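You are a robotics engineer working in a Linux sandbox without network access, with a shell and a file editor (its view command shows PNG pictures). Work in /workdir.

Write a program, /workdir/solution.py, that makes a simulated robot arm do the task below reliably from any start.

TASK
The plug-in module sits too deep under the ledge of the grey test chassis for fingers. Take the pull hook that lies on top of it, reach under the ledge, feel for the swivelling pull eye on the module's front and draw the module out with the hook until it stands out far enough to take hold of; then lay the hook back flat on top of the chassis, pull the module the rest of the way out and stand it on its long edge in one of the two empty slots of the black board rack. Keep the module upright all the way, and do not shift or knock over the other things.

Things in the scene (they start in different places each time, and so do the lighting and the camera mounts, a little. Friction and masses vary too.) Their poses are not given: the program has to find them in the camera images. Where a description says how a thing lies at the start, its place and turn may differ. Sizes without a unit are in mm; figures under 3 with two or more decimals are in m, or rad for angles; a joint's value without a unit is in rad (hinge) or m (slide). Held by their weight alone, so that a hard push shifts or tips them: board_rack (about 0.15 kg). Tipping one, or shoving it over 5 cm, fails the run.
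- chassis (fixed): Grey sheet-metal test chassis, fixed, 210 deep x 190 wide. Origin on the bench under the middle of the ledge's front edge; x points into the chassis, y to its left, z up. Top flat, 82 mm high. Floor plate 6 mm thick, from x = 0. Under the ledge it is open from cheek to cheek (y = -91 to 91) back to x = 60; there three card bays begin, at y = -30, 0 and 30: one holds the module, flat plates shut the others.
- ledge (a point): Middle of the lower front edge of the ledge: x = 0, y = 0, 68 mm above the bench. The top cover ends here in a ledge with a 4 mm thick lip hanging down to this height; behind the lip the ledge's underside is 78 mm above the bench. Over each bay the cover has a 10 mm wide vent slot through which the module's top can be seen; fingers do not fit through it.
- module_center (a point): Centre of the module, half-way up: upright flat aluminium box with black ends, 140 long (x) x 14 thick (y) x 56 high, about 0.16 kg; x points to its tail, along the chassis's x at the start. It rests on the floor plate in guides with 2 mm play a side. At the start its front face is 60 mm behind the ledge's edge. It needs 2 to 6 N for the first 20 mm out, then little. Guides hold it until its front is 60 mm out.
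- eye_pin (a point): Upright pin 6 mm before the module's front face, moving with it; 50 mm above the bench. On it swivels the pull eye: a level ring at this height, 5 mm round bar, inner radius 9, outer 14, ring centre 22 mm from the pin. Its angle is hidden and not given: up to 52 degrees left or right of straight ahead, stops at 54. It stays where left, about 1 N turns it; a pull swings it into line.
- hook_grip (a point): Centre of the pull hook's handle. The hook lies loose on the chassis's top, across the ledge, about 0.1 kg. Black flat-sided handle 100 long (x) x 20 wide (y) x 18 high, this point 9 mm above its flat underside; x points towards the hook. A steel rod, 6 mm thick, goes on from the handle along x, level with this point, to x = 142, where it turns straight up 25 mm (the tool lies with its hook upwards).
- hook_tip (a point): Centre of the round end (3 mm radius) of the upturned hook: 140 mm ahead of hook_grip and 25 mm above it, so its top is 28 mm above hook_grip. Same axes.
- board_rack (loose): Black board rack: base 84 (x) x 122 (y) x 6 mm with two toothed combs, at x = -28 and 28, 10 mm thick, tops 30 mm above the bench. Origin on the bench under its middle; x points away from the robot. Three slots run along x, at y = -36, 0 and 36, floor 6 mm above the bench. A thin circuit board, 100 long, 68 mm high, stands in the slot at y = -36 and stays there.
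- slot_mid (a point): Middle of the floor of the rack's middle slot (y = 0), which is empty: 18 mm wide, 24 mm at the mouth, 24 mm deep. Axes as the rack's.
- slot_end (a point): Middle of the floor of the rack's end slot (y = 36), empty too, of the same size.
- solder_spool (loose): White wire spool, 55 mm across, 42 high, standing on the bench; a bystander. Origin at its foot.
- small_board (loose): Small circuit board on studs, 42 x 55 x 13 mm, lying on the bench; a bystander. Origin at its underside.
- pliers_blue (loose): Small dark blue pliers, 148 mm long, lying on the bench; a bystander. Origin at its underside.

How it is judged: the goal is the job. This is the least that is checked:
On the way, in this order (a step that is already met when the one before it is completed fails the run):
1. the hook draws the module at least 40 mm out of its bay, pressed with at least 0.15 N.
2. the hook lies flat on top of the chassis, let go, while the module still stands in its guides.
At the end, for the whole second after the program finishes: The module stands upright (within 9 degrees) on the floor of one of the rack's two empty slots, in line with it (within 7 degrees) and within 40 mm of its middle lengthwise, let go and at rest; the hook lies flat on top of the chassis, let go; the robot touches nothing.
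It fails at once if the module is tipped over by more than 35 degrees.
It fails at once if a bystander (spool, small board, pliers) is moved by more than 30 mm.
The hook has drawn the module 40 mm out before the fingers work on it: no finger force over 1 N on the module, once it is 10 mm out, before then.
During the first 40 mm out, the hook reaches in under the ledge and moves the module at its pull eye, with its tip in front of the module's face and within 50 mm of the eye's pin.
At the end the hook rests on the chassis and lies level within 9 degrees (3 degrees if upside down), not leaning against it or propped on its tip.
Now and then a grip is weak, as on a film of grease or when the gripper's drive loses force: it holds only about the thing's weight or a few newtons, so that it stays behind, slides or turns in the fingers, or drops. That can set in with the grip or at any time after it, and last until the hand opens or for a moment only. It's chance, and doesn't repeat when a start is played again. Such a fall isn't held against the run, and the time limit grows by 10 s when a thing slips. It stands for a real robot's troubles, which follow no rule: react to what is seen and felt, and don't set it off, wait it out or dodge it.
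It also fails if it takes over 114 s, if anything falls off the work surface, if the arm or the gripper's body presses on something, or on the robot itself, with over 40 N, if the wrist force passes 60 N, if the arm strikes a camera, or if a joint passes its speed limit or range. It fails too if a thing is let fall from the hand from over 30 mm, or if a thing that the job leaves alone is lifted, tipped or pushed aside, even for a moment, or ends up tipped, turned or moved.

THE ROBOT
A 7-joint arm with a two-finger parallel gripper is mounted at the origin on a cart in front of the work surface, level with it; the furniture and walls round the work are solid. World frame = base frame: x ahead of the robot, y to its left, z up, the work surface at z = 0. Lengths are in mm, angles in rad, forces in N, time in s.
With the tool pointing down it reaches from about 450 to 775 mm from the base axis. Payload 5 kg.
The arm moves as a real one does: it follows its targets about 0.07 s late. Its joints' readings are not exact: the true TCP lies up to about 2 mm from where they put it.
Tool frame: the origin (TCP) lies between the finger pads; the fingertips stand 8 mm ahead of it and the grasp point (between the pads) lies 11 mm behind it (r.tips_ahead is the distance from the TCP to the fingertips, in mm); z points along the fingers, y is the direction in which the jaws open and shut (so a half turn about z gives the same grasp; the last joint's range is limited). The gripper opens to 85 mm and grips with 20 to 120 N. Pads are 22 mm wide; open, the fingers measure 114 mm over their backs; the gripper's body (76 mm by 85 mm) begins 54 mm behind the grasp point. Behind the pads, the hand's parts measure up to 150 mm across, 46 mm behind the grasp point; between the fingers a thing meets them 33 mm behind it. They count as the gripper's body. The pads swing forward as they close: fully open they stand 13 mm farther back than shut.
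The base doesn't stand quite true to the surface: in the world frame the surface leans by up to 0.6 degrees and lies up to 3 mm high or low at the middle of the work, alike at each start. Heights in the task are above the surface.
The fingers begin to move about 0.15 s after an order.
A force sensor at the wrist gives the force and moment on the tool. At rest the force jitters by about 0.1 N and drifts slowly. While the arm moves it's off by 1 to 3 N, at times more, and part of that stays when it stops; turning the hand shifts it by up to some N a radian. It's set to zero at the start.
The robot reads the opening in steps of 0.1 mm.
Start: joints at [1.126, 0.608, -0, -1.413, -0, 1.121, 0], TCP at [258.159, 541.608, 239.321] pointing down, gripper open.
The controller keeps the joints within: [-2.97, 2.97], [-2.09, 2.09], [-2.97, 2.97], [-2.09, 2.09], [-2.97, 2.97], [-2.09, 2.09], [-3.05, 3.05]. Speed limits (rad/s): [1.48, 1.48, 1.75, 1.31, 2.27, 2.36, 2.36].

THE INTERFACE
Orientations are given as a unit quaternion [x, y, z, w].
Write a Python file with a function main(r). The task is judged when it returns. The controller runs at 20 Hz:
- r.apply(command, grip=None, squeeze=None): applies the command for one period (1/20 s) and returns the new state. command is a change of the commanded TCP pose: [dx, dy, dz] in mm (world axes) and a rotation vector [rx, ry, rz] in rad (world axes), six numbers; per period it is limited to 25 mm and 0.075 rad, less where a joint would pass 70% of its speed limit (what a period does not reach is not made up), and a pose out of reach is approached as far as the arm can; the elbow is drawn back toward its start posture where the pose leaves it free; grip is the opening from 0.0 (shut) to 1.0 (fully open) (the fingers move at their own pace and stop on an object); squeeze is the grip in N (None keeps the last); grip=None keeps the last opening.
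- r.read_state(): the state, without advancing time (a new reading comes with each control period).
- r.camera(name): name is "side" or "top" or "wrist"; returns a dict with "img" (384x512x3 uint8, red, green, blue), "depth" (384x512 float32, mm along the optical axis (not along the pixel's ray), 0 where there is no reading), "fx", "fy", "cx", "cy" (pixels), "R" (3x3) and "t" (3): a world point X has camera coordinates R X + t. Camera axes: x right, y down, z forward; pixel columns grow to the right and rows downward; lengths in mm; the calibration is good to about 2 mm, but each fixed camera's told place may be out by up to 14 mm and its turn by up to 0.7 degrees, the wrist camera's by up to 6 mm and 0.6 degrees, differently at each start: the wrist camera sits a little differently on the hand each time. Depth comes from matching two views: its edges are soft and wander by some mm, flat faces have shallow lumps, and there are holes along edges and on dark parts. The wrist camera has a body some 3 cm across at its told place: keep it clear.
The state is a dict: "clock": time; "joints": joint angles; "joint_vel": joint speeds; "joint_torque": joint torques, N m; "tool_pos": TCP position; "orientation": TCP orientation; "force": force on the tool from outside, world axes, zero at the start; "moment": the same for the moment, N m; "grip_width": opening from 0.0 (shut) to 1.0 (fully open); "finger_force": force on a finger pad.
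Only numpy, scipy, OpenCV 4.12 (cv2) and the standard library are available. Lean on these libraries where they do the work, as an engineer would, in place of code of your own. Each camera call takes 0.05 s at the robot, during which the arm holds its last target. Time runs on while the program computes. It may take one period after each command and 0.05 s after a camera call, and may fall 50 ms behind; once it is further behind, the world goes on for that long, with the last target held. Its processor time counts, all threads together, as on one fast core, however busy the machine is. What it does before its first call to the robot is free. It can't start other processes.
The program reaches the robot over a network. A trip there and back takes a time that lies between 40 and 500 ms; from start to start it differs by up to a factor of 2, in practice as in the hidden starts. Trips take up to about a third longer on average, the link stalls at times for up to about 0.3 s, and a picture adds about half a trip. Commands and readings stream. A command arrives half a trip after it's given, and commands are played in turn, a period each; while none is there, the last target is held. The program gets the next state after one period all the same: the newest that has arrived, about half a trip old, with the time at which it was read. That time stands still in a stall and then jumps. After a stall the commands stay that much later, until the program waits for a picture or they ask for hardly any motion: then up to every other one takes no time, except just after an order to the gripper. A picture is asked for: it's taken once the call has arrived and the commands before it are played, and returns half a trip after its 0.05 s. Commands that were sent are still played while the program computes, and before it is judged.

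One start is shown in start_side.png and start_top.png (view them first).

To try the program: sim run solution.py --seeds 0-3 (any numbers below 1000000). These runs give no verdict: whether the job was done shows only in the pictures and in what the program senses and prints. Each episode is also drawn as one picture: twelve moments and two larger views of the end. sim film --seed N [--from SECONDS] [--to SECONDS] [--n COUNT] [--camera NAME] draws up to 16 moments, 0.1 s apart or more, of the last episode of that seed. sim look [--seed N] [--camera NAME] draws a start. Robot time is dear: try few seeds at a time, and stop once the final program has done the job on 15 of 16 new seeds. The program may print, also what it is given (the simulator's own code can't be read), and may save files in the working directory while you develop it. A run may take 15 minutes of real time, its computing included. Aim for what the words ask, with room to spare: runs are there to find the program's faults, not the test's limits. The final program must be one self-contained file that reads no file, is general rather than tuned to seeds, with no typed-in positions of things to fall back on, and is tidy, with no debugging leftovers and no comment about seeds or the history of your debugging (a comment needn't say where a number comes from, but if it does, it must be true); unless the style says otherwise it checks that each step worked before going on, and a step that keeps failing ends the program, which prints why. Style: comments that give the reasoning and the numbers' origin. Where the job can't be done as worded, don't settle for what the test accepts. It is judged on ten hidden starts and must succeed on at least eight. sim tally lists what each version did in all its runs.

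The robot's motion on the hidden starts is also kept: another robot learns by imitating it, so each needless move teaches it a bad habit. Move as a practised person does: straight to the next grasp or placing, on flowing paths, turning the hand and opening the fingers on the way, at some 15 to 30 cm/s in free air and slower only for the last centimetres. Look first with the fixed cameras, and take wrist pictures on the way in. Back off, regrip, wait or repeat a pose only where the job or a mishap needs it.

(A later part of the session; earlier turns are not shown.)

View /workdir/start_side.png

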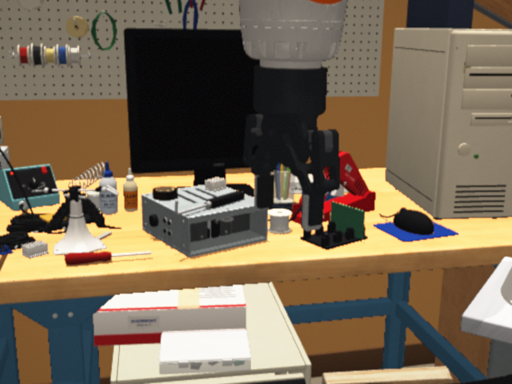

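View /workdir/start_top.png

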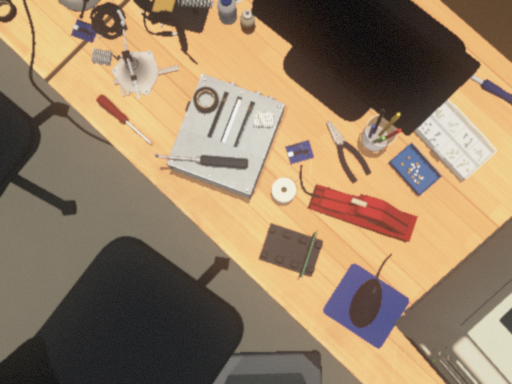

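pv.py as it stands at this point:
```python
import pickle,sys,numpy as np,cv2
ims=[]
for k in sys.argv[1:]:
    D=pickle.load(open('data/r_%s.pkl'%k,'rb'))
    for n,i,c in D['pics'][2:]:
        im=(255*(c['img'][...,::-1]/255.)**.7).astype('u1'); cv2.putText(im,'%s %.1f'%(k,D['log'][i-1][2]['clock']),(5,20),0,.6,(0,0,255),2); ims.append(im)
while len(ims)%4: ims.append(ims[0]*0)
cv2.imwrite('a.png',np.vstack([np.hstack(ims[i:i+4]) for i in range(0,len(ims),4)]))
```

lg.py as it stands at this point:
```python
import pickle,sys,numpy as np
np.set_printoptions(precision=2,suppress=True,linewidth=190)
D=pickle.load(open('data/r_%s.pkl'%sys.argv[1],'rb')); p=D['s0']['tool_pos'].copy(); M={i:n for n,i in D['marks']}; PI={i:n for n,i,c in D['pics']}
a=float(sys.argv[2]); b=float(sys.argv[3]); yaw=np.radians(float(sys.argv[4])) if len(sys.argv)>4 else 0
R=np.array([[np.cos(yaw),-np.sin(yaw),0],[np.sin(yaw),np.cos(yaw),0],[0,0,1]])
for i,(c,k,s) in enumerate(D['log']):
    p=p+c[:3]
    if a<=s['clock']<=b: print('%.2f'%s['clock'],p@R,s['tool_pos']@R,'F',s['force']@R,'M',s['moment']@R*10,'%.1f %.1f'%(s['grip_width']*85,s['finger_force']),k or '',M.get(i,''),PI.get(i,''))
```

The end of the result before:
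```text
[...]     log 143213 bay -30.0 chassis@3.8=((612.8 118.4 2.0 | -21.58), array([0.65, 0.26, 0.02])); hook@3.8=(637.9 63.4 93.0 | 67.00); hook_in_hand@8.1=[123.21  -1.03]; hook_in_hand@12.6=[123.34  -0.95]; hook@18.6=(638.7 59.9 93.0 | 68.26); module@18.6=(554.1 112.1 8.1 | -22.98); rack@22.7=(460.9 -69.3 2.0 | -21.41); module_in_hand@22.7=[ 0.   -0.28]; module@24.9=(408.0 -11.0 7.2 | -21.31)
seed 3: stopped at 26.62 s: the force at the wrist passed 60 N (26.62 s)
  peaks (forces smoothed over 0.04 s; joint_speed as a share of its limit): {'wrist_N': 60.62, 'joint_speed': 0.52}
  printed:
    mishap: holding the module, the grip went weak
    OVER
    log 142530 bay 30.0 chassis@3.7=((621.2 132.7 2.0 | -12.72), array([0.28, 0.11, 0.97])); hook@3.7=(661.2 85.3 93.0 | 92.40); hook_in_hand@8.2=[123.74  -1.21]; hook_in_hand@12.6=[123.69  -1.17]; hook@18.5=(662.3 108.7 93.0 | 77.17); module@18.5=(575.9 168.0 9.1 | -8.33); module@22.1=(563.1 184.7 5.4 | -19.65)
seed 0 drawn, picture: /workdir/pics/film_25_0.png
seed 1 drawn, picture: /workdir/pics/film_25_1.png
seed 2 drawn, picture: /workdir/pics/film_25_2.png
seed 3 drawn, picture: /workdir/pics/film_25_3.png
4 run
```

```bash
cd /workdir; python3 pv.py 140527 142530 143213; python3 lg.py 140527 4.8 10 -23.03 | awk 'NR%2==0 || /[a-z]{2}/' | cut -c1-170; echo;  python3 lg.py 142530 19 27 -12.7 | awk 'NR%2==0 || /[a-z]{2}/' | cut -c1-170
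```

View /workdir/a.png

View /workdir/pics/film_25_3.png

```text
4.87 [556.55 329.47  95.9 ] [556.52 329.45  95.84] F [ 0.   -0.03 -0.09] M [-0.03 -0.06 -0.02] 42.6 0.0   
4.97 [556.55 329.47  95.9 ] [556.55 329.46  95.9 ] F [-0.03  0.1  -0.19] M [ 0.14  0.08 -0.15] 28.3 0.0   
5.06 [556.55 329.47  95.9 ] [556.68 329.54  96.16] F [ 0.1  -0.06  5.18] M [ 0.48 -0.87 -0.01] 18.2 61.4   
5.17 [556.54 329.47  96.79] [556.69 329.54  96.14] F [-0.17 -0.48  5.65] M [-0.5   1.07  0.03] 18.2 61.2  draw_module 
5.27 [556.04 329.55 103.61] [556.69 329.54  96.14] F [-0.05 -0.26  5.72] M [-0.56  1.06 -0.04] 18.2 61.2   
5.36 [552.79 330.01 112.98] [556.64 329.51  96.25] F [ 0.02  0.1  -1.49] M [ 0.14 -0.09 -0.  ] 18.2 60.3   
5.46 [546.18 330.94 117.56] [556.22 329.39  99.37] F [-0.2  -0.51 -2.89] M [ 0.08 -0.02  0.03] 18.2 60.2   
5.56 [535.17 332.5  117.9 ] [554.61 329.61 108.22] F [ 0.7   0.16 -0.12] M [ 0.09 -0.38 -0.01] 18.2 60.2   
5.66 [520.17 334.63 117.9 ] [550.09 330.38 115.53] F [ 1.29  0.34 -0.15] M [ 0.1  -0.69 -0.04] 18.2 60.3   
5.77 [504.27 336.88 117.9 ] [540.47 331.73 117.88] F [ 1.73 -0.4  -0.86] M [ 0.1  -0.4   0.07] 18.2 60.2   
5.87 [488.37 339.14 117.9 ] [527.06 333.59 117.85] F [ 1.71 -1.03 -1.25] M [ 0.19 -0.47  0.03] 18.2 60.2   
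5.97 [472.47 341.39 117.9 ] [511.25 335.89 117.84] F [1.63 0.7  0.3 ] M [ 0.22 -0.1  -0.01] 18.2 60.2   
6.07 [456.57 343.64 117.9 ] [495.31 338.16 117.85] F [-0.1   1.05 -0.95] M [ 0.22 -0.21 -0.16] 18.2 60.2   
6.17 [440.67 345.9  117.9 ] [479.41 340.42 117.85] F [ 0.01 -0.77 -0.63] M [ 0.25 -0.21 -0.08] 18.2 60.2   
6.27 [424.77 348.15 117.9 ] [463.51 342.68 117.86] F [-0.73 -1.32 -1.53] M [ 0.18 -0.13 -0.09] 18.2 60.2   
6.37 [408.87 350.4  117.9 ] [447.61 344.92 117.86] F [ 0.22 -0.85 -1.78] M [ 0.25 -0.24 -0.16] 18.2 60.2   
6.47 [392.97 352.66 117.9 ] [431.72 347.17 117.86] F [-0.27 -1.17 -1.58] M [ 0.03 -0.24 -0.08] 18.2 60.2   
6.57 [378.42 354.72 117.08] [415.81 349.43 117.86] F [-0.24 -1.87 -1.94] M [ 0.12 -0.16 -0.05] 18.2 60.2   
6.67 [368.31 356.15 111.36] [399.92 351.68 117.86] F [ 2.05  0.25 -1.67] M [ 0.16 -0.17 -0.19] 18.2 60.2   
6.77 [361.81 357.07 100.86] [384.48 353.9  117.64] F [ 0.15 -0.68 -1.75] M [-0.05  0.15 -0.13] 18.2 60.2   
6.85 [358.25 357.58  84.53] [374.11 355.46 115.17] F [0.7  0.25 0.78] M [ 0.16  0.45 -0.16] 18.2 60.2   
6.96 [357.72 357.65  62.99] [364.91 356.83 106.74] F [-0.6  -0.82  0.01] M [-0.05  0.25 -0.13] 18.2 60.2   
7.06 [357.72 357.65  45.72] [359.96 357.47  93.61] F [-0.32 -0.71  0.72] M [-0.08  0.19 -0.08] 18.2 60.2   
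7.16 [357.72 357.65  35.36] [357.92 357.86  74.38] F [0.   1.24 0.97] M [-0.09  0.06 -0.07] 18.2 60.2   
7.26 [357.72 357.65  32.17] [357.61 357.62  54.22] F [-0.25  0.16 -3.23] M [-0.19  0.38 -0.09] 17.9 65.0   
7.36 [357.72 357.65  31.9 ] [357.56 357.49  40.13] F [ 0.73 -0.32 -2.31] M [-0.14 -0.18  0.04] 17.9 64.2   
7.73 [357.72 357.65  31.9 ] [357.7  357.6   31.86] F [ 0.8   0.16 -1.39] M [ 0.01 -0.37 -0.06] 17.9 64.3  give_up_hook wrist
7.79 [357.72 357.65  31.05] [357.7  357.62  31.87] F [ 0.89  0.1  -1.64] M [ 0.07 -0.43 -0.13] 17.9 64.3 {'squeeze': 20.0}  
7.90 [357.72 357.65  24.41] [357.69 357.62  31.87] F [ 0.79  0.07 -1.6 ] M [ 0.01 -0.43 -0.19] 17.9 64.3   
7.99 [357.72 356.5   19.34] [357.69 357.66  31.71] F [ 0.71 -0.36 -1.  ] M [-0.11 -0.4  -0.06] 17.9 64.3   
8.10 [357.71 349.7   18.9 ] [357.81 357.75  27.82] F [0.78 0.17 0.08] M [-0.01 -0.37 -0.17] 17.9 64.3   
8.19 [357.71 339.87  18.9 ] [357.67 357.38  21.52] F [ 0.26  0.66 -2.31] M [ 0.28 -0.27  0.  ] 17.9 64.3   
8.29 [357.7  330.05  18.9 ] [357.56 353.74  18.9 ] F [ 0.95  1.26 -2.01] M [ 0.87 -0.26 -0.1 ] 17.9 64.3   
8.39 [357.7  320.23  18.9 ] [357.65 345.04  18.82] F [ 0.45 -0.38 -0.78] M [-0.04 -0.18 -0.06] 17.9 64.3   
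8.48 [357.7  310.41  18.9 ] [357.68 335.98  18.86] F [ 0.61 -0.67 -0.87] M [-0.03 -0.36 -0.02] 17.9 64.3   
8.59 [359.12 302.33  18.9 ] [357.69 325.33  18.87] F [ 0.6  -0.39 -2.28] M [-0.09 -0.26 -0.03] 17.9 64.3   
8.69 [365.66 299.65  18.9 ] [357.69 315.51  18.87] F [ 0.47 -0.62 -1.63] M [ 0.   -0.23 -0.03] 17.9 64.3   
8.79 [375.48 299.64  18.9 ] [358.   306.05  18.87] F [ 0.37 -0.99 -1.58] M [-0.73  0.23  0.05] 17.9 64.3   
8.90 [385.3  299.64  18.9 ] [362.22 300.36  18.87] F [-0.5  -1.71 -1.84] M [-0.75  0.59 -0.09] 17.9 64.3   
9.00 [395.13 299.64  18.9 ] [371.08 299.59  18.89] F [ 0.4  -1.27 -0.7 ] M [-0.22 -0.19 -0.01] 17.9 64.3   
9.09 [404.95 299.63  18.9 ] [380.14 299.63  18.89] F [ 0.01 -1.32 -1.01] M [-0.22 -0.27 -0.08] 17.9 64.3   
9.19 [414.77 299.63  18.9 ] [389.96 299.63  18.87] F [ 1.08 -1.24 -1.38] M [-0.27 -0.36 -0.01] 17.9 64.3   
9.30 [424.59 299.62  18.9 ] [400.6  299.62  18.87] F [ 0.51 -0.72 -1.95] M [-0.06 -0.34 -0.09] 17.9 64.3   
9.39 [431.17 299.62  18.4 ] [409.61 299.62  18.87] F [-0.28 -0.87 -1.17] M [-0.09 -0.22 -0.01] 17.9 64.3   
9.45 [432.22 299.62  15.73] [415.34 299.62  18.87] F [ 0.39 -0.31 -0.93] M [-0.18 -0.21 -0.11] 17.9 64.3   
9.59 [432.22 299.62  14.9 ] [428.29 299.59  18.79] F [ 2.54 -0.35 -0.47] M [-0.16 -1.    0.01] 17.9 64.3 {'grip': 0.5176470588235295}  

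19.07 [550.81 296.01  63.44] [551.01 296.11 110.  ] F [ 0.82 -0.57  1.07] M [-0.02  0.2   0.08] 44.0 0.0   
19.17 [550.81 296.01  52.63] [550.9  296.06  90.12] F [ 0.85 -0.59 -1.56] M [-0.02  0.01 -0.09] 44.0 0.0   
19.27 [550.81 296.01  45.84] [550.67 295.94  73.35] F [-0.36 -0.68 -0.42] M [-0.06  0.   -0.03] 44.0 0.0   
19.37 [550.81 296.01  44.97] [550.76 295.98  61.79] F [-0.26 -0.9  -0.47] M [-0.08  0.03 -0.05] 44.0 0.0 {'grip': 0.0, 'squeeze': 60.0}  
19.47 [550.81 296.01  44.97] [550.76 295.98  51.48] F [ 0.32 -0.25 -1.52] M [ 0.02  0.02 -0.08] 44.0 0.0   
19.56 [550.81 296.01  44.97] [550.64 295.92  45.84] F [ 0.62 -0.05 -1.55] M [-0.11  0.14 -0.04] 44.0 0.0   
19.67 [550.81 296.01  44.97] [550.73 295.96  44.86] F [ 0.15 -0.45 -0.43] M [ 0.02  0.02 -0.05] 44.0 0.0   
19.77 [550.81 296.01  44.97] [550.8  296.    44.95] F [ 0.29 -0.44 -0.39] M [-0.03  0.01 -0.05] 34.6 0.0   
19.87 [550.81 296.01  44.97] [550.81 296.01  44.97] F [-0.82 -1.77 -0.12] M [-1.06  0.89 -0.07] 19.6 0.1   
19.96 [550.81 296.01  44.97] [550.87 296.03  45.04] F [-0.19 -0.75  1.73] M [-0.45  0.15 -0.04] 12.9 62.3   
20.02 [549.96 296.01  44.99] [550.87 296.03  45.04] F [-0.01 -0.32  1.59] M [-0.22 -0.12 -0.12] 12.9 62.3  carry_module 
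20.05 [547.42 296.01  45.03] [550.87 296.02  45.04] F [-0.01 -0.48  1.69] M [-0.39 -0.05 -0.05] 12.9 62.3   
20.16 [537.24 296.02  45.19] [550.86 296.03  45.03] F [-0.05 -0.4   1.04] M [-0.14 -0.06 -0.1 ] 12.9 62.0   
20.27 [524.8  296.02  45.4 ] [550.51 296.    44.99] F [ 1.13 -0.4  -0.55] M [ 0.14 -0.91  0.02] 13.8 13.1   
20.36 [520.74 296.02  45.46] [546.73 295.96  45.02] F [ 0.98  0.04 -0.98] M [ 0.   -1.22 -0.03] 13.8 11.8   
20.42 [520.74 296.02  45.46] [541.42 295.93  45.08] F [ 1.6  -0.8  -1.87] M [ 0.16 -1.07 -0.04] 13.8 11.8 {'squeeze': 20.0, 'grip': 0.5176470588235295} give_up_module 
20.46 [520.74 296.02  45.46] [536.28 295.93  45.16] F [ 1.74 -0.96 -1.48] M [ 0.08 -0.86 -0.01] 13.8 11.8   
20.56 [520.74 296.02  45.46] [524.7  296.06  45.35] F [-0.54 -0.08 -1.03] M [ 0.1   0.92 -0.  ] 13.8 11.7   
20.67 [520.74 296.02  45.46] [520.81 296.06  45.5 ] F [-0.22 -0.59 -1.49] M [0.03 0.32 0.04] 13.5 24.2   
20.77 [520.74 296.02  46.33] [520.69 296.03  45.47] F [-0.12 -0.41 -0.47] M [-0.06  0.03 -0.06] 15.9 0.0  search_module 
20.87 [520.74 296.02  53.24] [520.73 296.01  45.46] F [ 0.21 -0.31 -0.23] M [ 0.02  0.09 -0.16] 30.6 0.0   
20.97 [520.74 296.02  67.06] [520.74 296.02  45.47] F [ 0.21 -0.22 -0.48] M [-0.05 -0.   -0.06] 43.6 0.0   
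21.07 [520.87 296.02  86.44] [520.62 295.96  47.18] F [ 0.   -0.51 -2.05] M [ 0.   -0.02  0.11] 44.0 0.0   
21.17 [525.07 296.02 106.02] [520.56 295.93  55.  ] F [ 0.89 -0.18 -1.57] M [-0.15 -0.03 -0.02] 44.0 0.0   
21.26 [535.99 296.01 125.7 ] [520.57 295.93  68.29] F [-0.32  0.48 -2.04] M [ 0.01  0.11 -0.  ] 44.0 0.0   
21.37 [548.92 296.01 145.81] [521.35 296.01  89.17] F [-1.3  -0.13 -0.84] M [-0.04  0.48 -0.07] 44.0 0.0   
21.47 [558.26 296.01 160.35] [526.54 296.14 108.84] F [-1.7   0.98 -0.13] M [ 0.04  0.71 -0.1 ] 44.0 0.0   
21.57 [563.87 296.   169.07] [537.95 296.14 128.85] F [-1.28  0.15  0.13] M [-0.02  0.31 -0.06] 44.0 0.0   
21.67 [565.74 296.   171.97] [550.45 296.07 148.04] F [ 0.25 -0.25  1.23] M [-0.05 -0.27  0.06] 44.0 0.0   
22.12 [565.55 296.   171.17] [565.75 296.   171.98] F [ 0.02 -0.45 -0.66] M [ 0.01  0.11 -0.04] 44.0 0.0  take_module wrist
22.16 [564.98 296.   168.78] [565.74 296.   171.98] F [-0.08 -0.38 -0.8 ] M [-0.02  0.1   0.05] 44.0 0.0   
22.26 [562.71 296.01 159.19] [565.74 296.   171.97] F [-0.03 -0.31 -0.63] M [ 0.1   0.15 -0.07] 44.0 0.0   
22.36 [558.92 296.01 143.21] [565.66 296.07 171.59] F [-0.57 -0.24 -0.06] M [-0.16  0.02 -0.07] 44.0 0.0   
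22.46 [554.06 296.01 122.66] [564.79 296.03 167.55] F [-0.78 -0.12  1.54] M [-0.03 -0.03 -0.02] 44.0 0.0   
22.56 [551.04 296.01 101.59] [562.36 296.11 157.15] F [ 0.53  0.01 -0.54] M [ 0.12 -0.18 -0.  ] 44.0 0.0   
22.65 [550.81 296.01  81.83] [559.18 296.09 143.45] F [ 1.11 -0.    2.88] M [-0.19 -0.21 -0.03] 44.0 0.0   
22.76 [550.81 296.01  68.3 ] [553.99 296.05 121.4 ] F [ 0.52  1.14 -0.46] M [-0.06  0.18 -0.05] 44.0 0.0   
22.86 [550.81 296.01  57.64] [551.2  296.   100.36] F [ 0.07 -0.58 -0.94] M [-0.11  0.27  0.1 ] 44.0 0.0   
22.96 [550.81 296.01  48.26] [550.71 295.98  81.11] F [ 0.13 -0.83 -0.06] M [-0.12  0.11  0.08] 44.0 0.0   
23.06 [550.81 296.01  44.97] [550.71 295.96  67.67] F [-0.11  0.33 -0.88] M [-0.01 -0.05  0.  ] 44.0 0.0   
23.11 [550.81 296.01  44.97] [550.75 295.98  62.24] F [-0.8  -0.11 -0.7 ] M [-0.03  0.05 -0.07] 44.0 0.0 {'grip': 0.0, 'squeeze': 60.0}  
23.16 [550.81 296.01  44.97] [550.79 296.    56.96] F [ 0.7  -0.4  -0.51] M [ 0.13  0.06 -0.01] 44.0 0.0   
23.26 [550.81 296.01  44.97] [550.69 295.95  48.13] F [ 0.09  0.08 -1.24] M [-0.    0.15 -0.08] 44.0 0.0   
23.36 [550.81 296.01  44.97] [550.65 295.93  44.94] F [ 0.62 -0.59 -0.93] M [-0.07  0.06  0.01] 44.0 0.0   
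23.46 [550.81 296.01  44.97] [550.78 295.99  44.91] F [ 0.48 -0.39 -0.42] M [ 0.01 -0.02 -0.07] 42.6 0.0   
23.56 [550.81 296.01  44.97] [550.81 296.01  44.97] F [ 0.27 -0.25 -0.43] M [-0.09  0.09 -0.07] 28.3 0.0   
23.65 [550.81 296.01  44.97] [550.81 296.02  44.98] F [ 0.24 -1.53  3.56] M [-2.61  0.2  -2.04] 14.8 20.2   
23.76 [550.81 296.01  44.97] [550.87 296.07  45.11] F [-0.44 -0.19  3.62] M [-0.07  1.64 -0.13] 12.9 60.5   
23.81 [549.94 296.01  45.  ] [550.87 296.08  45.12] F [-0.48 -0.3   3.79] M [-0.15  1.64 -0.23] 12.9 60.5  carry_module 
23.86 [547.37 296.01  45.06] [550.87 296.07  45.11] F [-0.38 -0.13  3.68] M [-0.18  1.55 -0.17] 12.9 60.5   
23.96 [537.07 296.02  45.33] [550.88 296.07  45.11] F [-0.44 -0.39  3.65] M [-0.1   1.5  -0.12] 12.9 60.5   
24.07 [522.39 294.86  45.68] [550.58 296.1   45.12] F [1.53 0.37 1.88] M [ 0.45 -0.77 -0.04] 12.9 60.4   
24.16 [508.54 289.52  45.88] [546.67 295.95  45.06] F [ 1.27 -0.95 -2.59] M [-0.06 -0.89 -0.11] 12.9 59.8   
24.26 [494.85 283.72  46.07] [536.04 295.91  45.26] F [ 1.19  0.54 -2.43] M [-0.01 -0.75  0.02] 12.9 59.8   
24.36 [481.16 277.93  46.25] [521.55 294.44  45.6 ] F [ 0.5   0.34 -2.75] M [ 0.65  0.1  -0.03] 12.9 59.8   
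24.46 [470.01 273.21  46.42] [507.64 289.24  45.83] F [-0.11 -0.56 -1.54] M [ 0.11 -0.12 -0.02] 12.9 59.8   
24.56 [465.08 270.35  49.53] [493.98 283.37  46.02] F [-0.16  0.21 -1.68] M [ 0.04 -0.03 -0.09] 12.9 59.8   
24.66 [464.01 267.52  58.96] [480.42 277.62  46.21] F [ 0.16 -0.58 -1.72] M [-0.06  0.15  0.09] 12.9 59.8   
24.76 [462.93 263.17  74.04] [469.73 273.04  46.6 ] F [-0.78 -1.4  -2.57] M [-0.28  0.8   0.  ] 12.9 59.8   
24.85 [461.97 256.41  84.3 ] [465.09 270.28  49.63] F [-0.9  -0.14 -4.25] M [-0.01  0.76  0.05] 12.9 59.8   
24.97 [461.07 245.63  88.75] [463.59 266.81  61.04] F [-0.28  1.1  -3.1 ] M [ 0.24 -0.19 -0.03] 12.9 59.8   
25.06 [460.03 228.98  88.97] [462.85 262.71  74.36] F [-0.07  1.72 -0.89] M [ 0.49 -0.16  0.08] 12.9 59.8   
25.16 [458.87 210.11  88.97] [462.01 255.83  84.5 ] F [ 0.3   0.82 -1.95] M [ 0.44 -0.04  0.08] 12.9 59.8   
25.26 [457.7  191.24  88.97] [461.11 244.65  88.64] F [ 1.1   0.49 -1.73] M [ 0.87 -0.05 -0.09] 12.9 59.5   
25.36 [456.72 175.2   88.97] [459.98 227.91  88.99] F [ 2.07  0.06 -4.24] M [ 0.13 -3.27 -0.07] 12.6 61.1   
25.47 [456.4  170.01  88.97] [458.7  207.38  88.94] F [ 0.67  0.23 -0.98] M [ 0.16 -0.15  0.02] 12.6 65.3   
25.51 [456.4  170.01  88.16] [458.22 199.51  88.93] F [-0.26 -1.01 -1.87] M [ 0.   -0.05  0.03] 12.6 65.3 {'squeeze': 20.0} give_up_module 
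25.56 [456.4  170.01  85.85] [457.64 190.06  88.93] F [ 0.97  0.32 -1.96] M [-0.   -0.09 -0.04] 12.6 65.3   
25.66 [456.4  170.01  80.15] [456.7  174.96  88.93] F [ 0.54 -2.31 -1.73] M [-1.36  0.12  0.07] 12.6 65.3   
25.76 [456.4  170.01  74.45] [456.49 169.99  88.75] F [-0.27 -0.97 -1.38] M [-0.82  0.01  0.06] 12.6 65.3   
25.85 [456.4  170.01  68.75] [456.48 169.95  85.88] F [ 0.88 -0.71 -1.12] M [ 0.02 -0.16  0.03] 12.6 65.3   
25.96 [456.4  170.01  63.05] [456.38 170.    79.8 ] F [ 0.32 -0.63 -3.27] M [ 0.06 -0.13  0.03] 12.6 65.3   
26.06 [456.4  170.01  57.35] [456.35 170.    74.06] F [ 0.11 -0.11 -3.14] M [-0.01 -0.04  0.05] 12.6 65.3   
26.16 [456.4  170.01  51.65] [456.35 169.99  68.36] F [ 0.55  0.07 -1.88] M [0.15 0.03 0.  ] 12.6 65.3   
26.26 [456.4  170.01  45.95] [456.35 169.99  62.66] F [ 0.36 -0.   -1.62] M [ 0.06 -0.08 -0.09] 12.6 65.3   
26.36 [456.4  170.01  40.78] [456.35 169.99  56.96] F [ 0.66 -0.17 -2.41] M [ 0.01 -0.16  0.01] 12.6 65.3   
26.47 [456.4  170.01  39.97] [456.36 169.99  50.79] F [ 0.35  0.18 -2.19] M [-0.01 -0.02 -0.  ] 12.6 65.3 {'grip': 0.5176470588235295}
```

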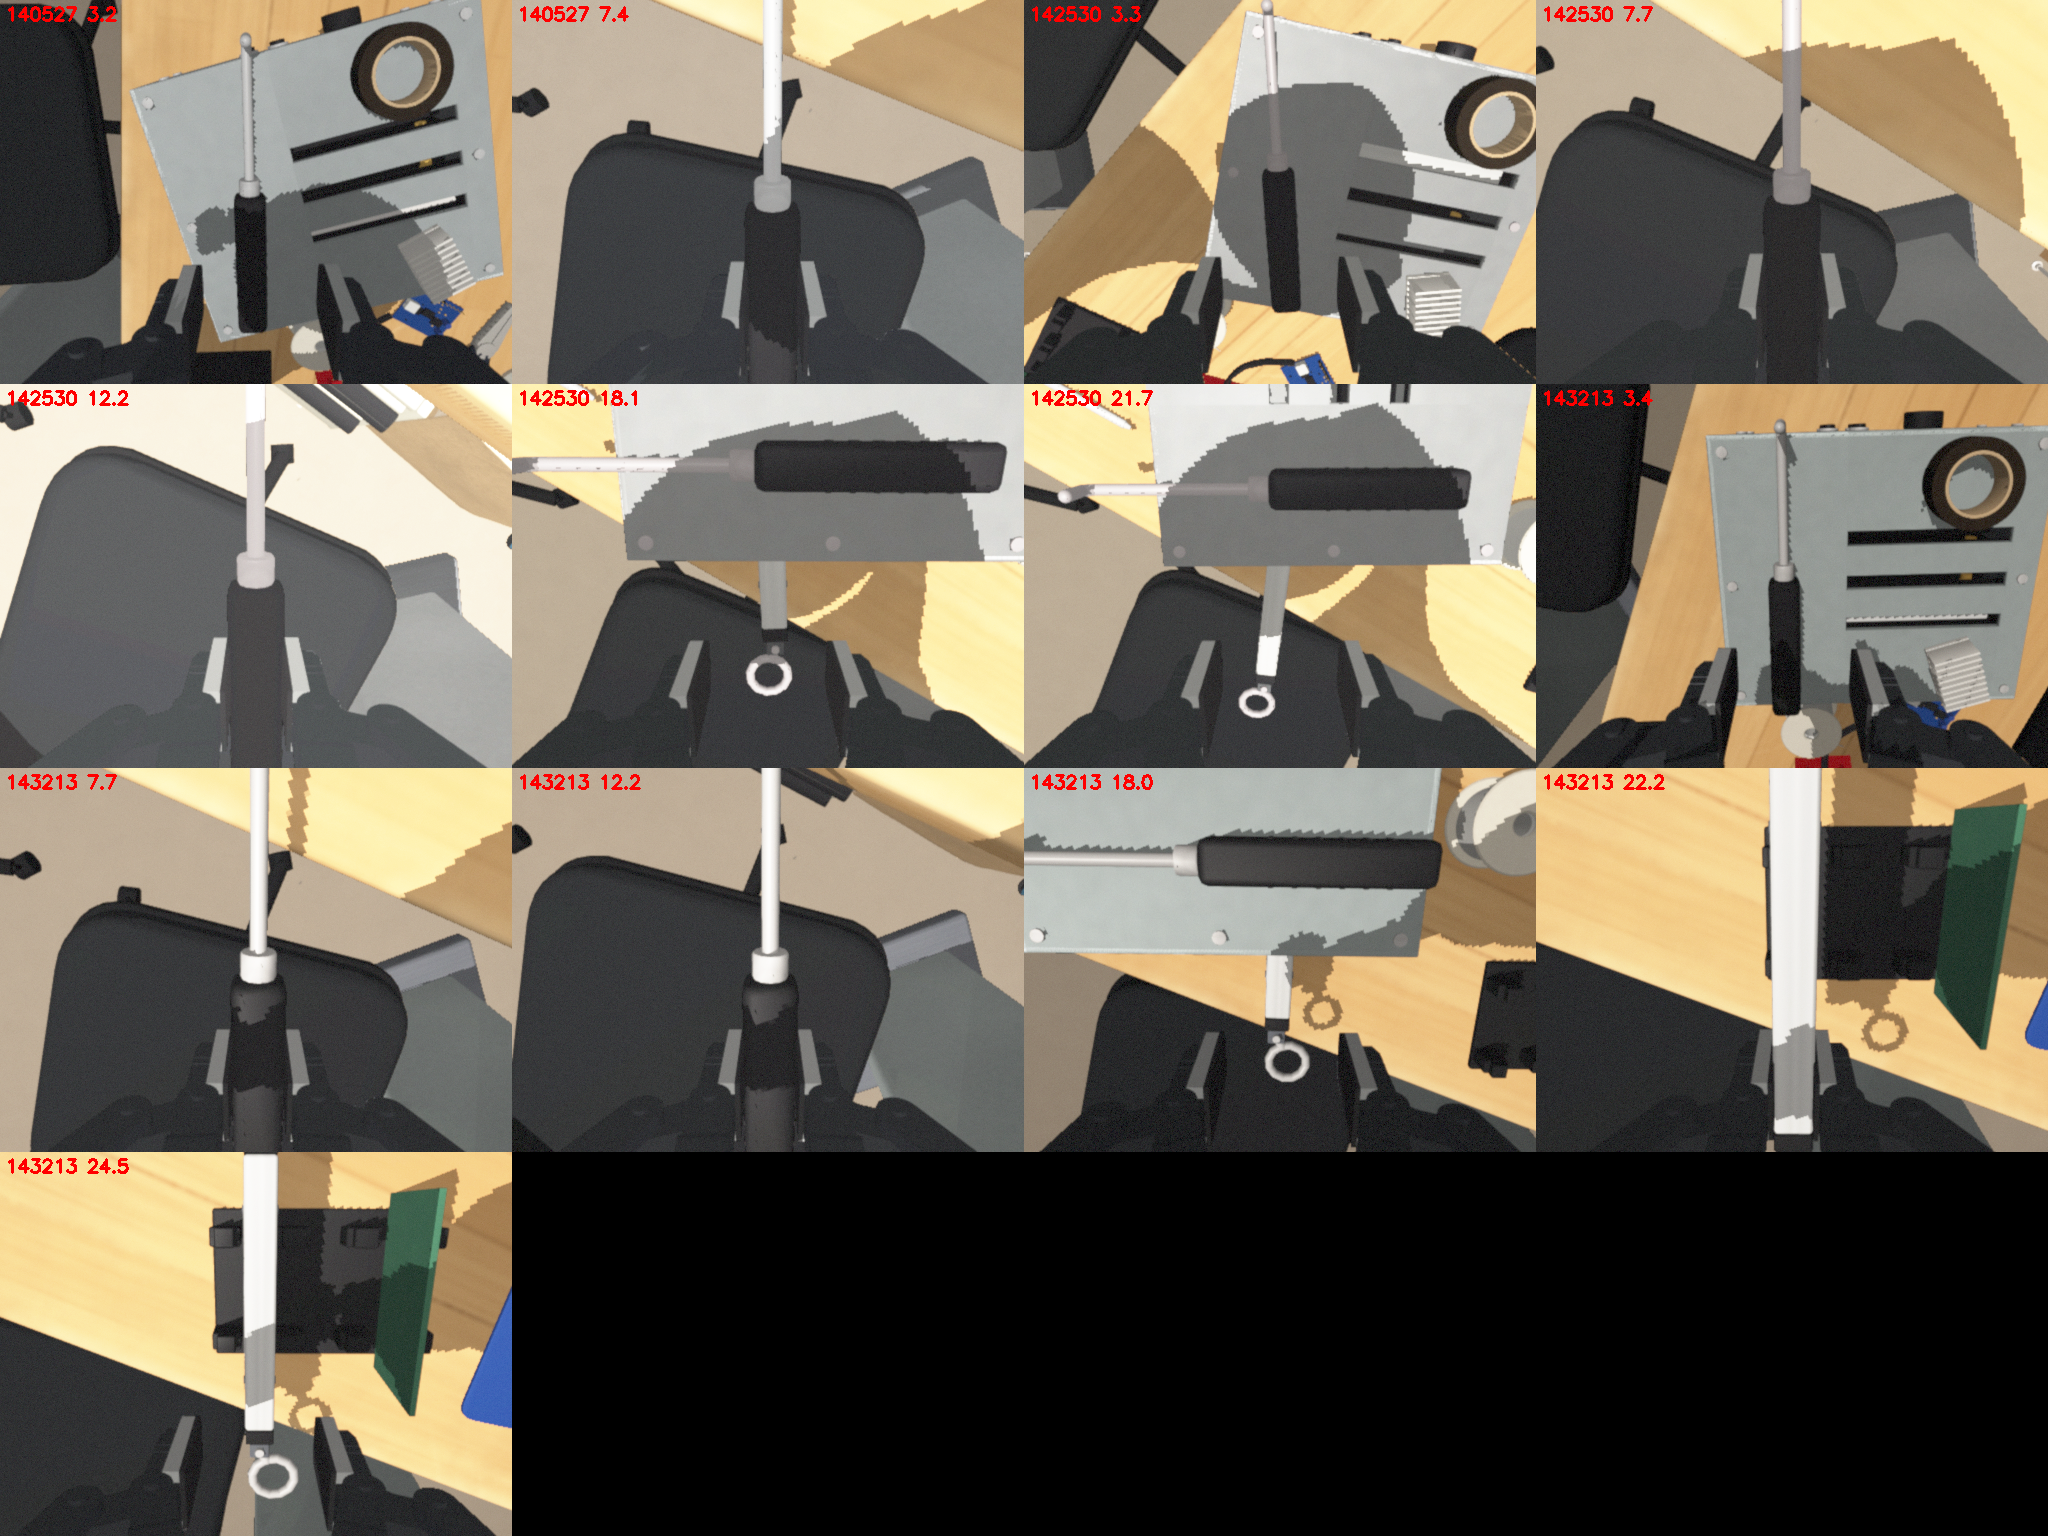

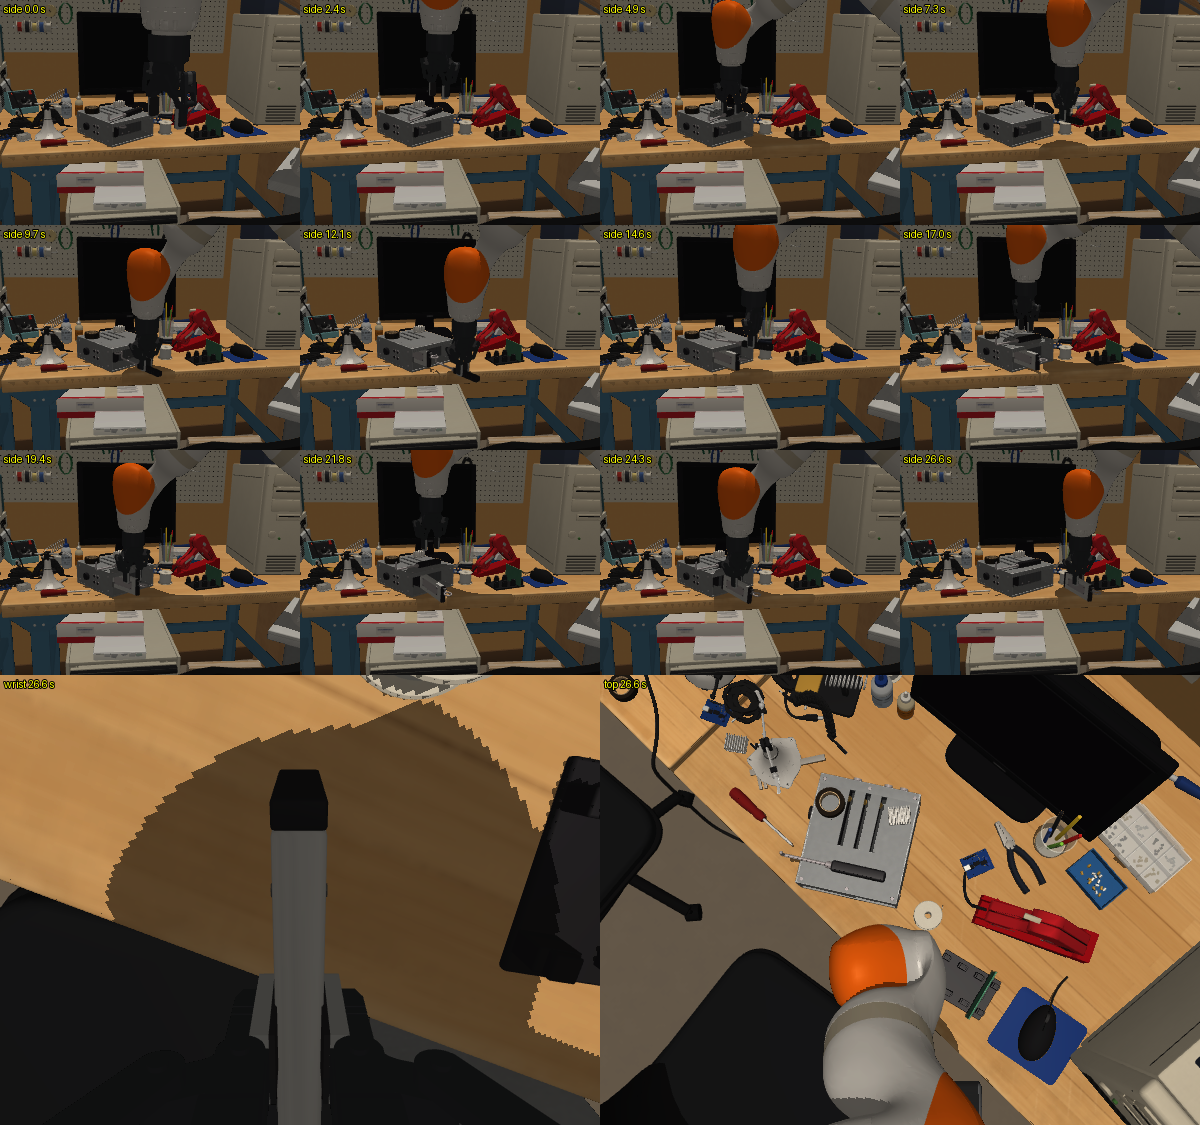

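```bash
cd /workdir; python3 lg.py 140527 7.0 7.4 -23.03| cut -c1-170; python3 lg.py 142530 25.15 25.5 -12.7 | cut -c1-170;  python3 lg.py 142530 20.1 20.8 -12.7 | cut -c1-170; python3 lg.py 143213 8 12.7 -21.6 | awk 'NR%2==0'| cut -c1-170
sed '/^def main/,$d' solution.py > run.py; cat >> run.py <<'E'
def main(r):
    np.set_printoptions(precision=3,suppress=True)
    j=Job(r); j.find_things(); a=j.arm
    def avg(n):
        a.wait(.5); S=[]
        for i in range(8): a.step(); S.append(np.r_[a.state['force']@j.hook.R,a.state['moment']@j.hook.R,a.state['finger_force'],a.width()])
        print(n,np.mean(S,0))
    j.take_hook(); print(j.tip_ahead); a.move(leg(a.frame(),(0,0,8),50)); avg('held'); print(hook_in_hand(a.look()[1]))
    a.orders=dict(grip=0.,squeeze=20.); avg('20'); print(hook_in_hand(a.look()[1]))
    a.orders=dict(grip=0.1,squeeze=20.); avg('20b')
    a.move(leg(a.frame(),(0,0,-7.5),50)); a.release(); a.move(leg(a.frame(),(0,0,7.5),50)); avg('free')
    a.move(leg(a.frame(),(0,0,-8),50)); a.orders=dict(grip=0.,squeeze=20.); a.wait(.6); a.move(leg(a.frame(),(0,0,8),50)); avg('held20')
    a.orders=dict(squeeze=50.); avg('50')
    a.move(leg(a.frame(),(0,0,-7.5),50)); a.release()
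E
sim run run.py --seeds 2
```

```text
7.02 [357.72 357.65  53.49] [361.63 357.24  99.74] F [ 0.03 -0.57 -0.05] M [-0.17  0.01 -0.17] 18.2 60.2   
7.06 [357.72 357.65  45.72] [359.96 357.47  93.61] F [-0.32 -0.71  0.72] M [-0.08  0.19 -0.08] 18.2 60.2   
7.12 [357.72 357.65  39.68] [358.39 357.76  83.04] F [-0.79  0.49  0.57] M [ 0.17  0.11 -0.08] 18.2 60.2   
7.16 [357.72 357.65  35.36] [357.92 357.86  74.38] F [0.   1.24 0.97] M [-0.09  0.06 -0.07] 18.2 60.2   
7.21 [357.72 357.65  32.78] [357.69 357.74  63.77] F [-0.09 -0.17 -1.74] M [-0.19  0.05 -0.08] 19.6 15.1   
7.26 [357.72 357.65  32.17] [357.61 357.62  54.22] F [-0.25  0.16 -3.23] M [-0.19  0.38 -0.09] 17.9 65.0   
7.31 [357.72 357.65  31.9 ] [357.58 357.52  46.29] F [ 0.71 -0.29 -2.87] M [-0.31 -0.3  -0.11] 17.9 64.2   
7.36 [357.72 357.65  31.9 ] [357.56 357.49  40.13] F [ 0.73 -0.32 -2.31] M [-0.14 -0.18  0.04] 17.9 64.2   
25.16 [458.87 210.11  88.97] [462.01 255.83  84.5 ] F [ 0.3   0.82 -1.95] M [ 0.44 -0.04  0.08] 12.9 59.8   
25.21 [458.29 200.67  88.97] [461.58 250.88  87.25] F [ 0.54  0.78 -1.05] M [-0.64 -0.46  1.2 ] 12.9 59.5   
25.26 [457.7  191.24  88.97] [461.11 244.65  88.64] F [ 1.1   0.49 -1.73] M [ 0.87 -0.05 -0.09] 12.9 59.5   
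25.31 [457.12 181.81  88.97] [460.57 236.91  88.99] F [ 0.07 -0.12 -0.6 ] M [ 0.76  0.17 -0.02] 13.6 19.4   
25.36 [456.72 175.2   88.97] [459.98 227.91  88.99] F [ 2.07  0.06 -4.24] M [ 0.13 -3.27 -0.07] 12.6 61.1   
25.41 [456.48 171.43  88.97] [459.38 218.45  88.95] F [ 0.12  1.14 -2.26] M [-0.   -0.15 -0.08] 12.6 65.3   
25.47 [456.4  170.01  88.97] [458.7  207.38  88.94] F [ 0.67  0.23 -0.98] M [ 0.16 -0.15  0.02] 12.6 65.3   
20.12 [543.18 296.01  45.1 ] [550.87 296.03  45.04] F [-0.05 -0.42  1.66] M [-0.37 -0.13  0.03] 12.9 62.3   
20.16 [537.24 296.02  45.19] [550.86 296.03  45.03] F [-0.05 -0.4   1.04] M [-0.14 -0.06 -0.1 ] 12.9 62.0   
20.22 [529.97 296.02  45.31] [550.85 296.02  45.01] F [ 0.01 -0.16 -0.44] M [0.17 0.17 0.01] 13.5 26.9   
20.27 [524.8  296.02  45.4 ] [550.51 296.    44.99] F [ 1.13 -0.4  -0.55] M [ 0.14 -0.91  0.02] 13.8 13.1   
20.32 [521.84 296.02  45.44] [549.06 296.01  44.98] F [ 0.89  0.36 -1.13] M [ 0.28 -1.1   0.04] 13.8 12.0   
20.36 [520.74 296.02  45.46] [546.73 295.96  45.02] F [ 0.98  0.04 -0.98] M [ 0.   -1.22 -0.03] 13.8 11.8   
20.42 [520.74 296.02  45.46] [541.42 295.93  45.08] F [ 1.6  -0.8  -1.87] M [ 0.16 -1.07 -0.04] 13.8 11.8 {'squeeze': 20.0, 'grip': 0.5176470588235295} give_up_module 
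20.46 [520.74 296.02  45.46] [536.28 295.93  45.16] F [ 1.74 -0.96 -1.48] M [ 0.08 -0.86 -0.01] 13.8 11.8   
20.51 [520.74 296.02  45.46] [529.7  295.99  45.25] F [-1.45 -0.58 -0.14] M [ 0.13  0.53 -0.  ] 13.8 11.8   
20.56 [520.74 296.02  45.46] [524.7  296.06  45.35] F [-0.54 -0.08 -1.03] M [ 0.1   0.92 -0.  ] 13.8 11.7   
20.62 [520.74 296.02  45.46] [521.56 296.1   45.43] F [-0.75 -0.26 -1.2 ] M [0.06 0.46 0.05] 13.5 24.2   
20.67 [520.74 296.02  45.46] [520.81 296.06  45.5 ] F [-0.22 -0.59 -1.49] M [0.03 0.32 0.04] 13.5 24.2   
20.73 [520.74 296.02  45.46] [520.67 296.05  45.47] F [-0.04 -0.23 -0.96] M [0.43 0.18 0.08] 13.5 24.2   
20.77 [520.74 296.02  46.33] [520.69 296.03  45.47] F [-0.12 -0.41 -0.47] M [-0.06  0.03 -0.06] 15.9 0.0  search_module 
8.19 [376.6  345.59  31.47] [373.16 345.56  31.44] F [ 0.23 -0.28 -1.02] M [ 0.14 -0.08  0.12] 18.2 60.5   
8.29 [386.85 345.59  31.47] [373.16 345.56  31.44] F [ 0.06 -0.25 -0.9 ] M [ 0.   -0.02  0.07] 18.2 60.5   
8.38 [401.58 345.6   31.47] [373.3  345.61  31.43] F [-0.46 -0.41 -0.87] M [-0.09  0.33  0.05] 18.2 60.5   
8.49 [416.41 345.6   31.47] [377.84 345.63  31.43] F [-0.33 -1.07 -1.49] M [-0.    0.63  0.01] 18.2 60.5   
8.58 [431.22 345.6   31.47] [387.76 345.67  31.44] F [-0.62 -0.77 -2.46] M [ 0.11  0.5  -0.04] 18.2 60.5   
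8.68 [442.23 345.42  31.47] [400.66 345.62  31.47] F [-0.32  0.59 -0.88] M [ 0.13  0.03 -0.08] 18.2 60.5   
8.78 [446.1  341.89  31.47] [414.78 345.64  31.44] F [ 0.05 -1.   -1.63] M [ 0.06 -0.04  0.1 ] 18.2 60.5   
8.89 [444.82 335.23  31.47] [431.84 345.61  31.45] F [ 0.39 -0.42 -1.  ] M [ 0.07 -0.44  0.07] 18.2 60.5   
8.99 [442.81 328.61  31.47] [442.38 345.06  31.45] F [ 0.45 -0.09 -0.54] M [ 0.29 -0.94  0.02] 18.2 60.5   
9.08 [440.8  321.99  31.47] [445.84 341.75  31.39] F [ 1.08  0.5  -1.56] M [ 0.52 -0.78 -0.01] 18.2 60.5   
9.18 [438.79 315.37  31.47] [444.91 335.35  31.41] F [ 0.63 -0.11 -1.92] M [-0.   -0.1  -0.05] 18.2 60.5   
9.28 [436.8  308.81  31.47] [442.85 328.73  31.43] F [ 0.45 -0.54 -1.3 ] M [-0.03 -0.16  0.05] 18.2 60.5   
9.38 [435.9  306.31  30.4 ] [440.83 322.12  31.44] F [-0.42 -0.27 -0.72] M [ 0.05 -0.05 -0.12] 18.2 60.5   
9.48 [435.44 307.46  24.4 ] [438.82 315.5   31.44] F [-0.27 -0.15 -1.52] M [ 0.09 -0.05 -0.01] 18.2 60.5   
9.59 [435.3  307.74  19.18] [436.92 309.2   31.46] F [ 0.07 -0.16 -1.29] M [ 1.85 -0.36  1.41] 18.2 60.6   
9.69 [437.06 302.77  18.47] [436.07 306.56  30.21] F [ 0.23 -0.25  0.2 ] M [1.25 0.17 1.21] 18.2 60.6   
9.78 [439.39 296.25  18.47] [435.58 307.32  25.2 ] F [-0.41 -0.91 -1.09] M [ 0.03 -0.14  0.03] 18.2 60.6   
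9.88 [441.35 290.75  19.02] [435.2  307.65  19.72] F [-0.64  1.09 -3.01] M [1.   0.34 0.06] 18.2 60.6   
9.98 [441.69 289.81  23.32] [436.6  303.44  18.35] F [-0.43 -0.15 -1.13] M [0.29 0.1  0.  ] 18.2 60.6   
10.08 [441.69 289.81  28.26] [439.08 296.95  18.41] F [-0.05 -0.36 -1.26] M [ 0.07 -0.12 -0.05] 18.2 60.6   
10.18 [441.69 289.81  33.2 ] [441.11 291.28  19.02] F [ 0.18 -2.21 -2.54] M [-0.81 -0.43  0.06] 18.2 60.6   
10.28 [440.1  291.09  37.14] [441.64 289.65  22.71] F [ 0.21 -0.68 -1.79] M [-0.08 -0.2   0.05] 18.2 60.6   
10.38 [436.28 294.16  37.47] [441.67 289.75  27.27] F [-0.41 -0.79 -1.24] M [ 0.1  -0.11  0.  ] 18.2 60.6   
10.48 [432.46 297.3   37.47] [441.64 289.81  32.64] F [-0.25 -0.69 -1.74] M [-0.01 -0.35 -0.01] 18.2 60.6   
10.59 [428.71 300.52  37.47] [440.15 291.1   36.86] F [ 0.65 -0.98 -0.38] M [-0.22 -0.51  0.01] 18.2 60.6   
10.68 [424.82 303.54  37.47] [436.76 293.8   37.49] F [ 0.15  0.29 -1.45] M [-0.03 -0.01  0.01] 18.2 60.6   
10.78 [420.22 305.28  37.47] [432.93 296.93  37.47] F [ 0.83 -1.05 -1.05] M [-0.69 -1.7  -0.49] 18.2 60.5   
10.89 [415.3  305.6   37.47] [428.9  300.42  37.47] F [ 1.23 -1.06 -0.36] M [-0.72 -2.78 -0.4 ] 18.2 60.6   
10.99 [410.36 305.6   37.47] [424.95 303.37  37.46] F [ 2.17 -0.75 -1.08] M [-0.78 -3.17 -0.44] 18.2 60.5   
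11.07 [405.41 305.6   37.47] [421.23 304.99  37.48] F [ 1.82 -0.38 -0.47] M [-0.84 -3.04 -0.54] 18.2 60.5   
11.19 [400.47 305.59  37.47] [415.53 305.59  37.47] F [ 1.46 -0.96 -0.48] M [-0.83 -3.31 -0.64] 18.2 60.5   
11.29 [395.53 305.59  37.47] [410.57 305.56  37.47] F [ 0.32 -0.5  -0.71] M [-0.81 -1.37 -0.32] 18.2 60.5   
11.38 [390.59 305.59  37.47] [405.95 305.57  37.45] F [ 0.58 -1.41 -1.42] M [-0.34 -0.95 -0.26] 18.2 60.5   
11.49 [385.65 305.59  37.47] [400.6  305.58  37.46] F [ 0.43 -0.88 -1.57] M [-0.12 -0.79 -0.18] 18.2 60.5   
11.58 [380.69 305.59  37.47] [396.06 305.57  37.45] F [ 0.69 -0.26 -2.  ] M [-0.06 -0.79 -0.05] 18.2 60.5   
11.68 [371.96 305.59  37.47] [391.54 305.58  37.46] F [ 0.15 -0.9  -1.74] M [ 0.05 -0.79 -0.15] 18.2 60.5   
11.78 [358.33 305.58  37.47] [386.18 305.58  37.46] F [ 0.74 -0.33 -0.45] M [ 0.01 -0.77  0.11] 18.2 60.5   
11.88 [344.49 305.58  37.47] [381.14 305.58  37.46] F [ 1.62 -0.8  -0.97] M [-0.03 -1.3   0.06] 18.2 60.5   
11.98 [330.66 305.57  37.47] [373.01 305.57  37.47] F [ 1.5  -0.03 -0.3 ] M [ 0.09 -2.09 -0.08] 18.2 60.5   
12.07 [320.4  305.57  37.47] [361.05 305.55  37.45] F [ 0.74  0.26 -1.54] M [ 0.04 -0.85  0.08] 18.2 60.5   
12.19 [316.98 305.57  37.47] [344.82 305.59  37.45] F [ 1.5  -0.64 -0.7 ] M [-0.04 -0.77  0.12] 18.2 60.5   
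12.70 [320.2  305.57  37.26] [316.98 305.56  37.46] F [ 0.5  -0.55 -1.19] M [ 0.07 -0.56  0.14] 18.2 60.5   
seed 2: ran (15.93 s)
  peaks (forces smoothed over 0.04 s; joint_speed as a share of its limit): {'wrist_N': 6.94, 'joint_speed': 0.37}
  printed:
    125.0
    held [ 0.021  0.104 -1.161  0.004 -0.014 -0.002 60.524 18.241]
    (np.float64(123.19826190365643), np.float64(-0.9932996128948512))
    20 [ 0.094  0.155 -1.203  0.004 -0.015  0.    60.524 18.241]
    (np.float64(123.32322775389986), np.float64(-0.9652791643636689))
    20b [ 0.068  0.185 -1.198  0.001 -0.013  0.002 60.524 18.241]
    free [-0.217 -0.221 -0.343  0.011 -0.001  0.001  0.    44.046]
    held20 [-0.205 -0.336 -1.294  0.009 -0.018 -0.005 21.016 19.428]
    50 [-0.231 -0.305 -1.29   0.008 -0.015  0.001 55.295 18.389]
seed 2 drawn, picture: /workdir/pics/film_26_2.png
1 run
```

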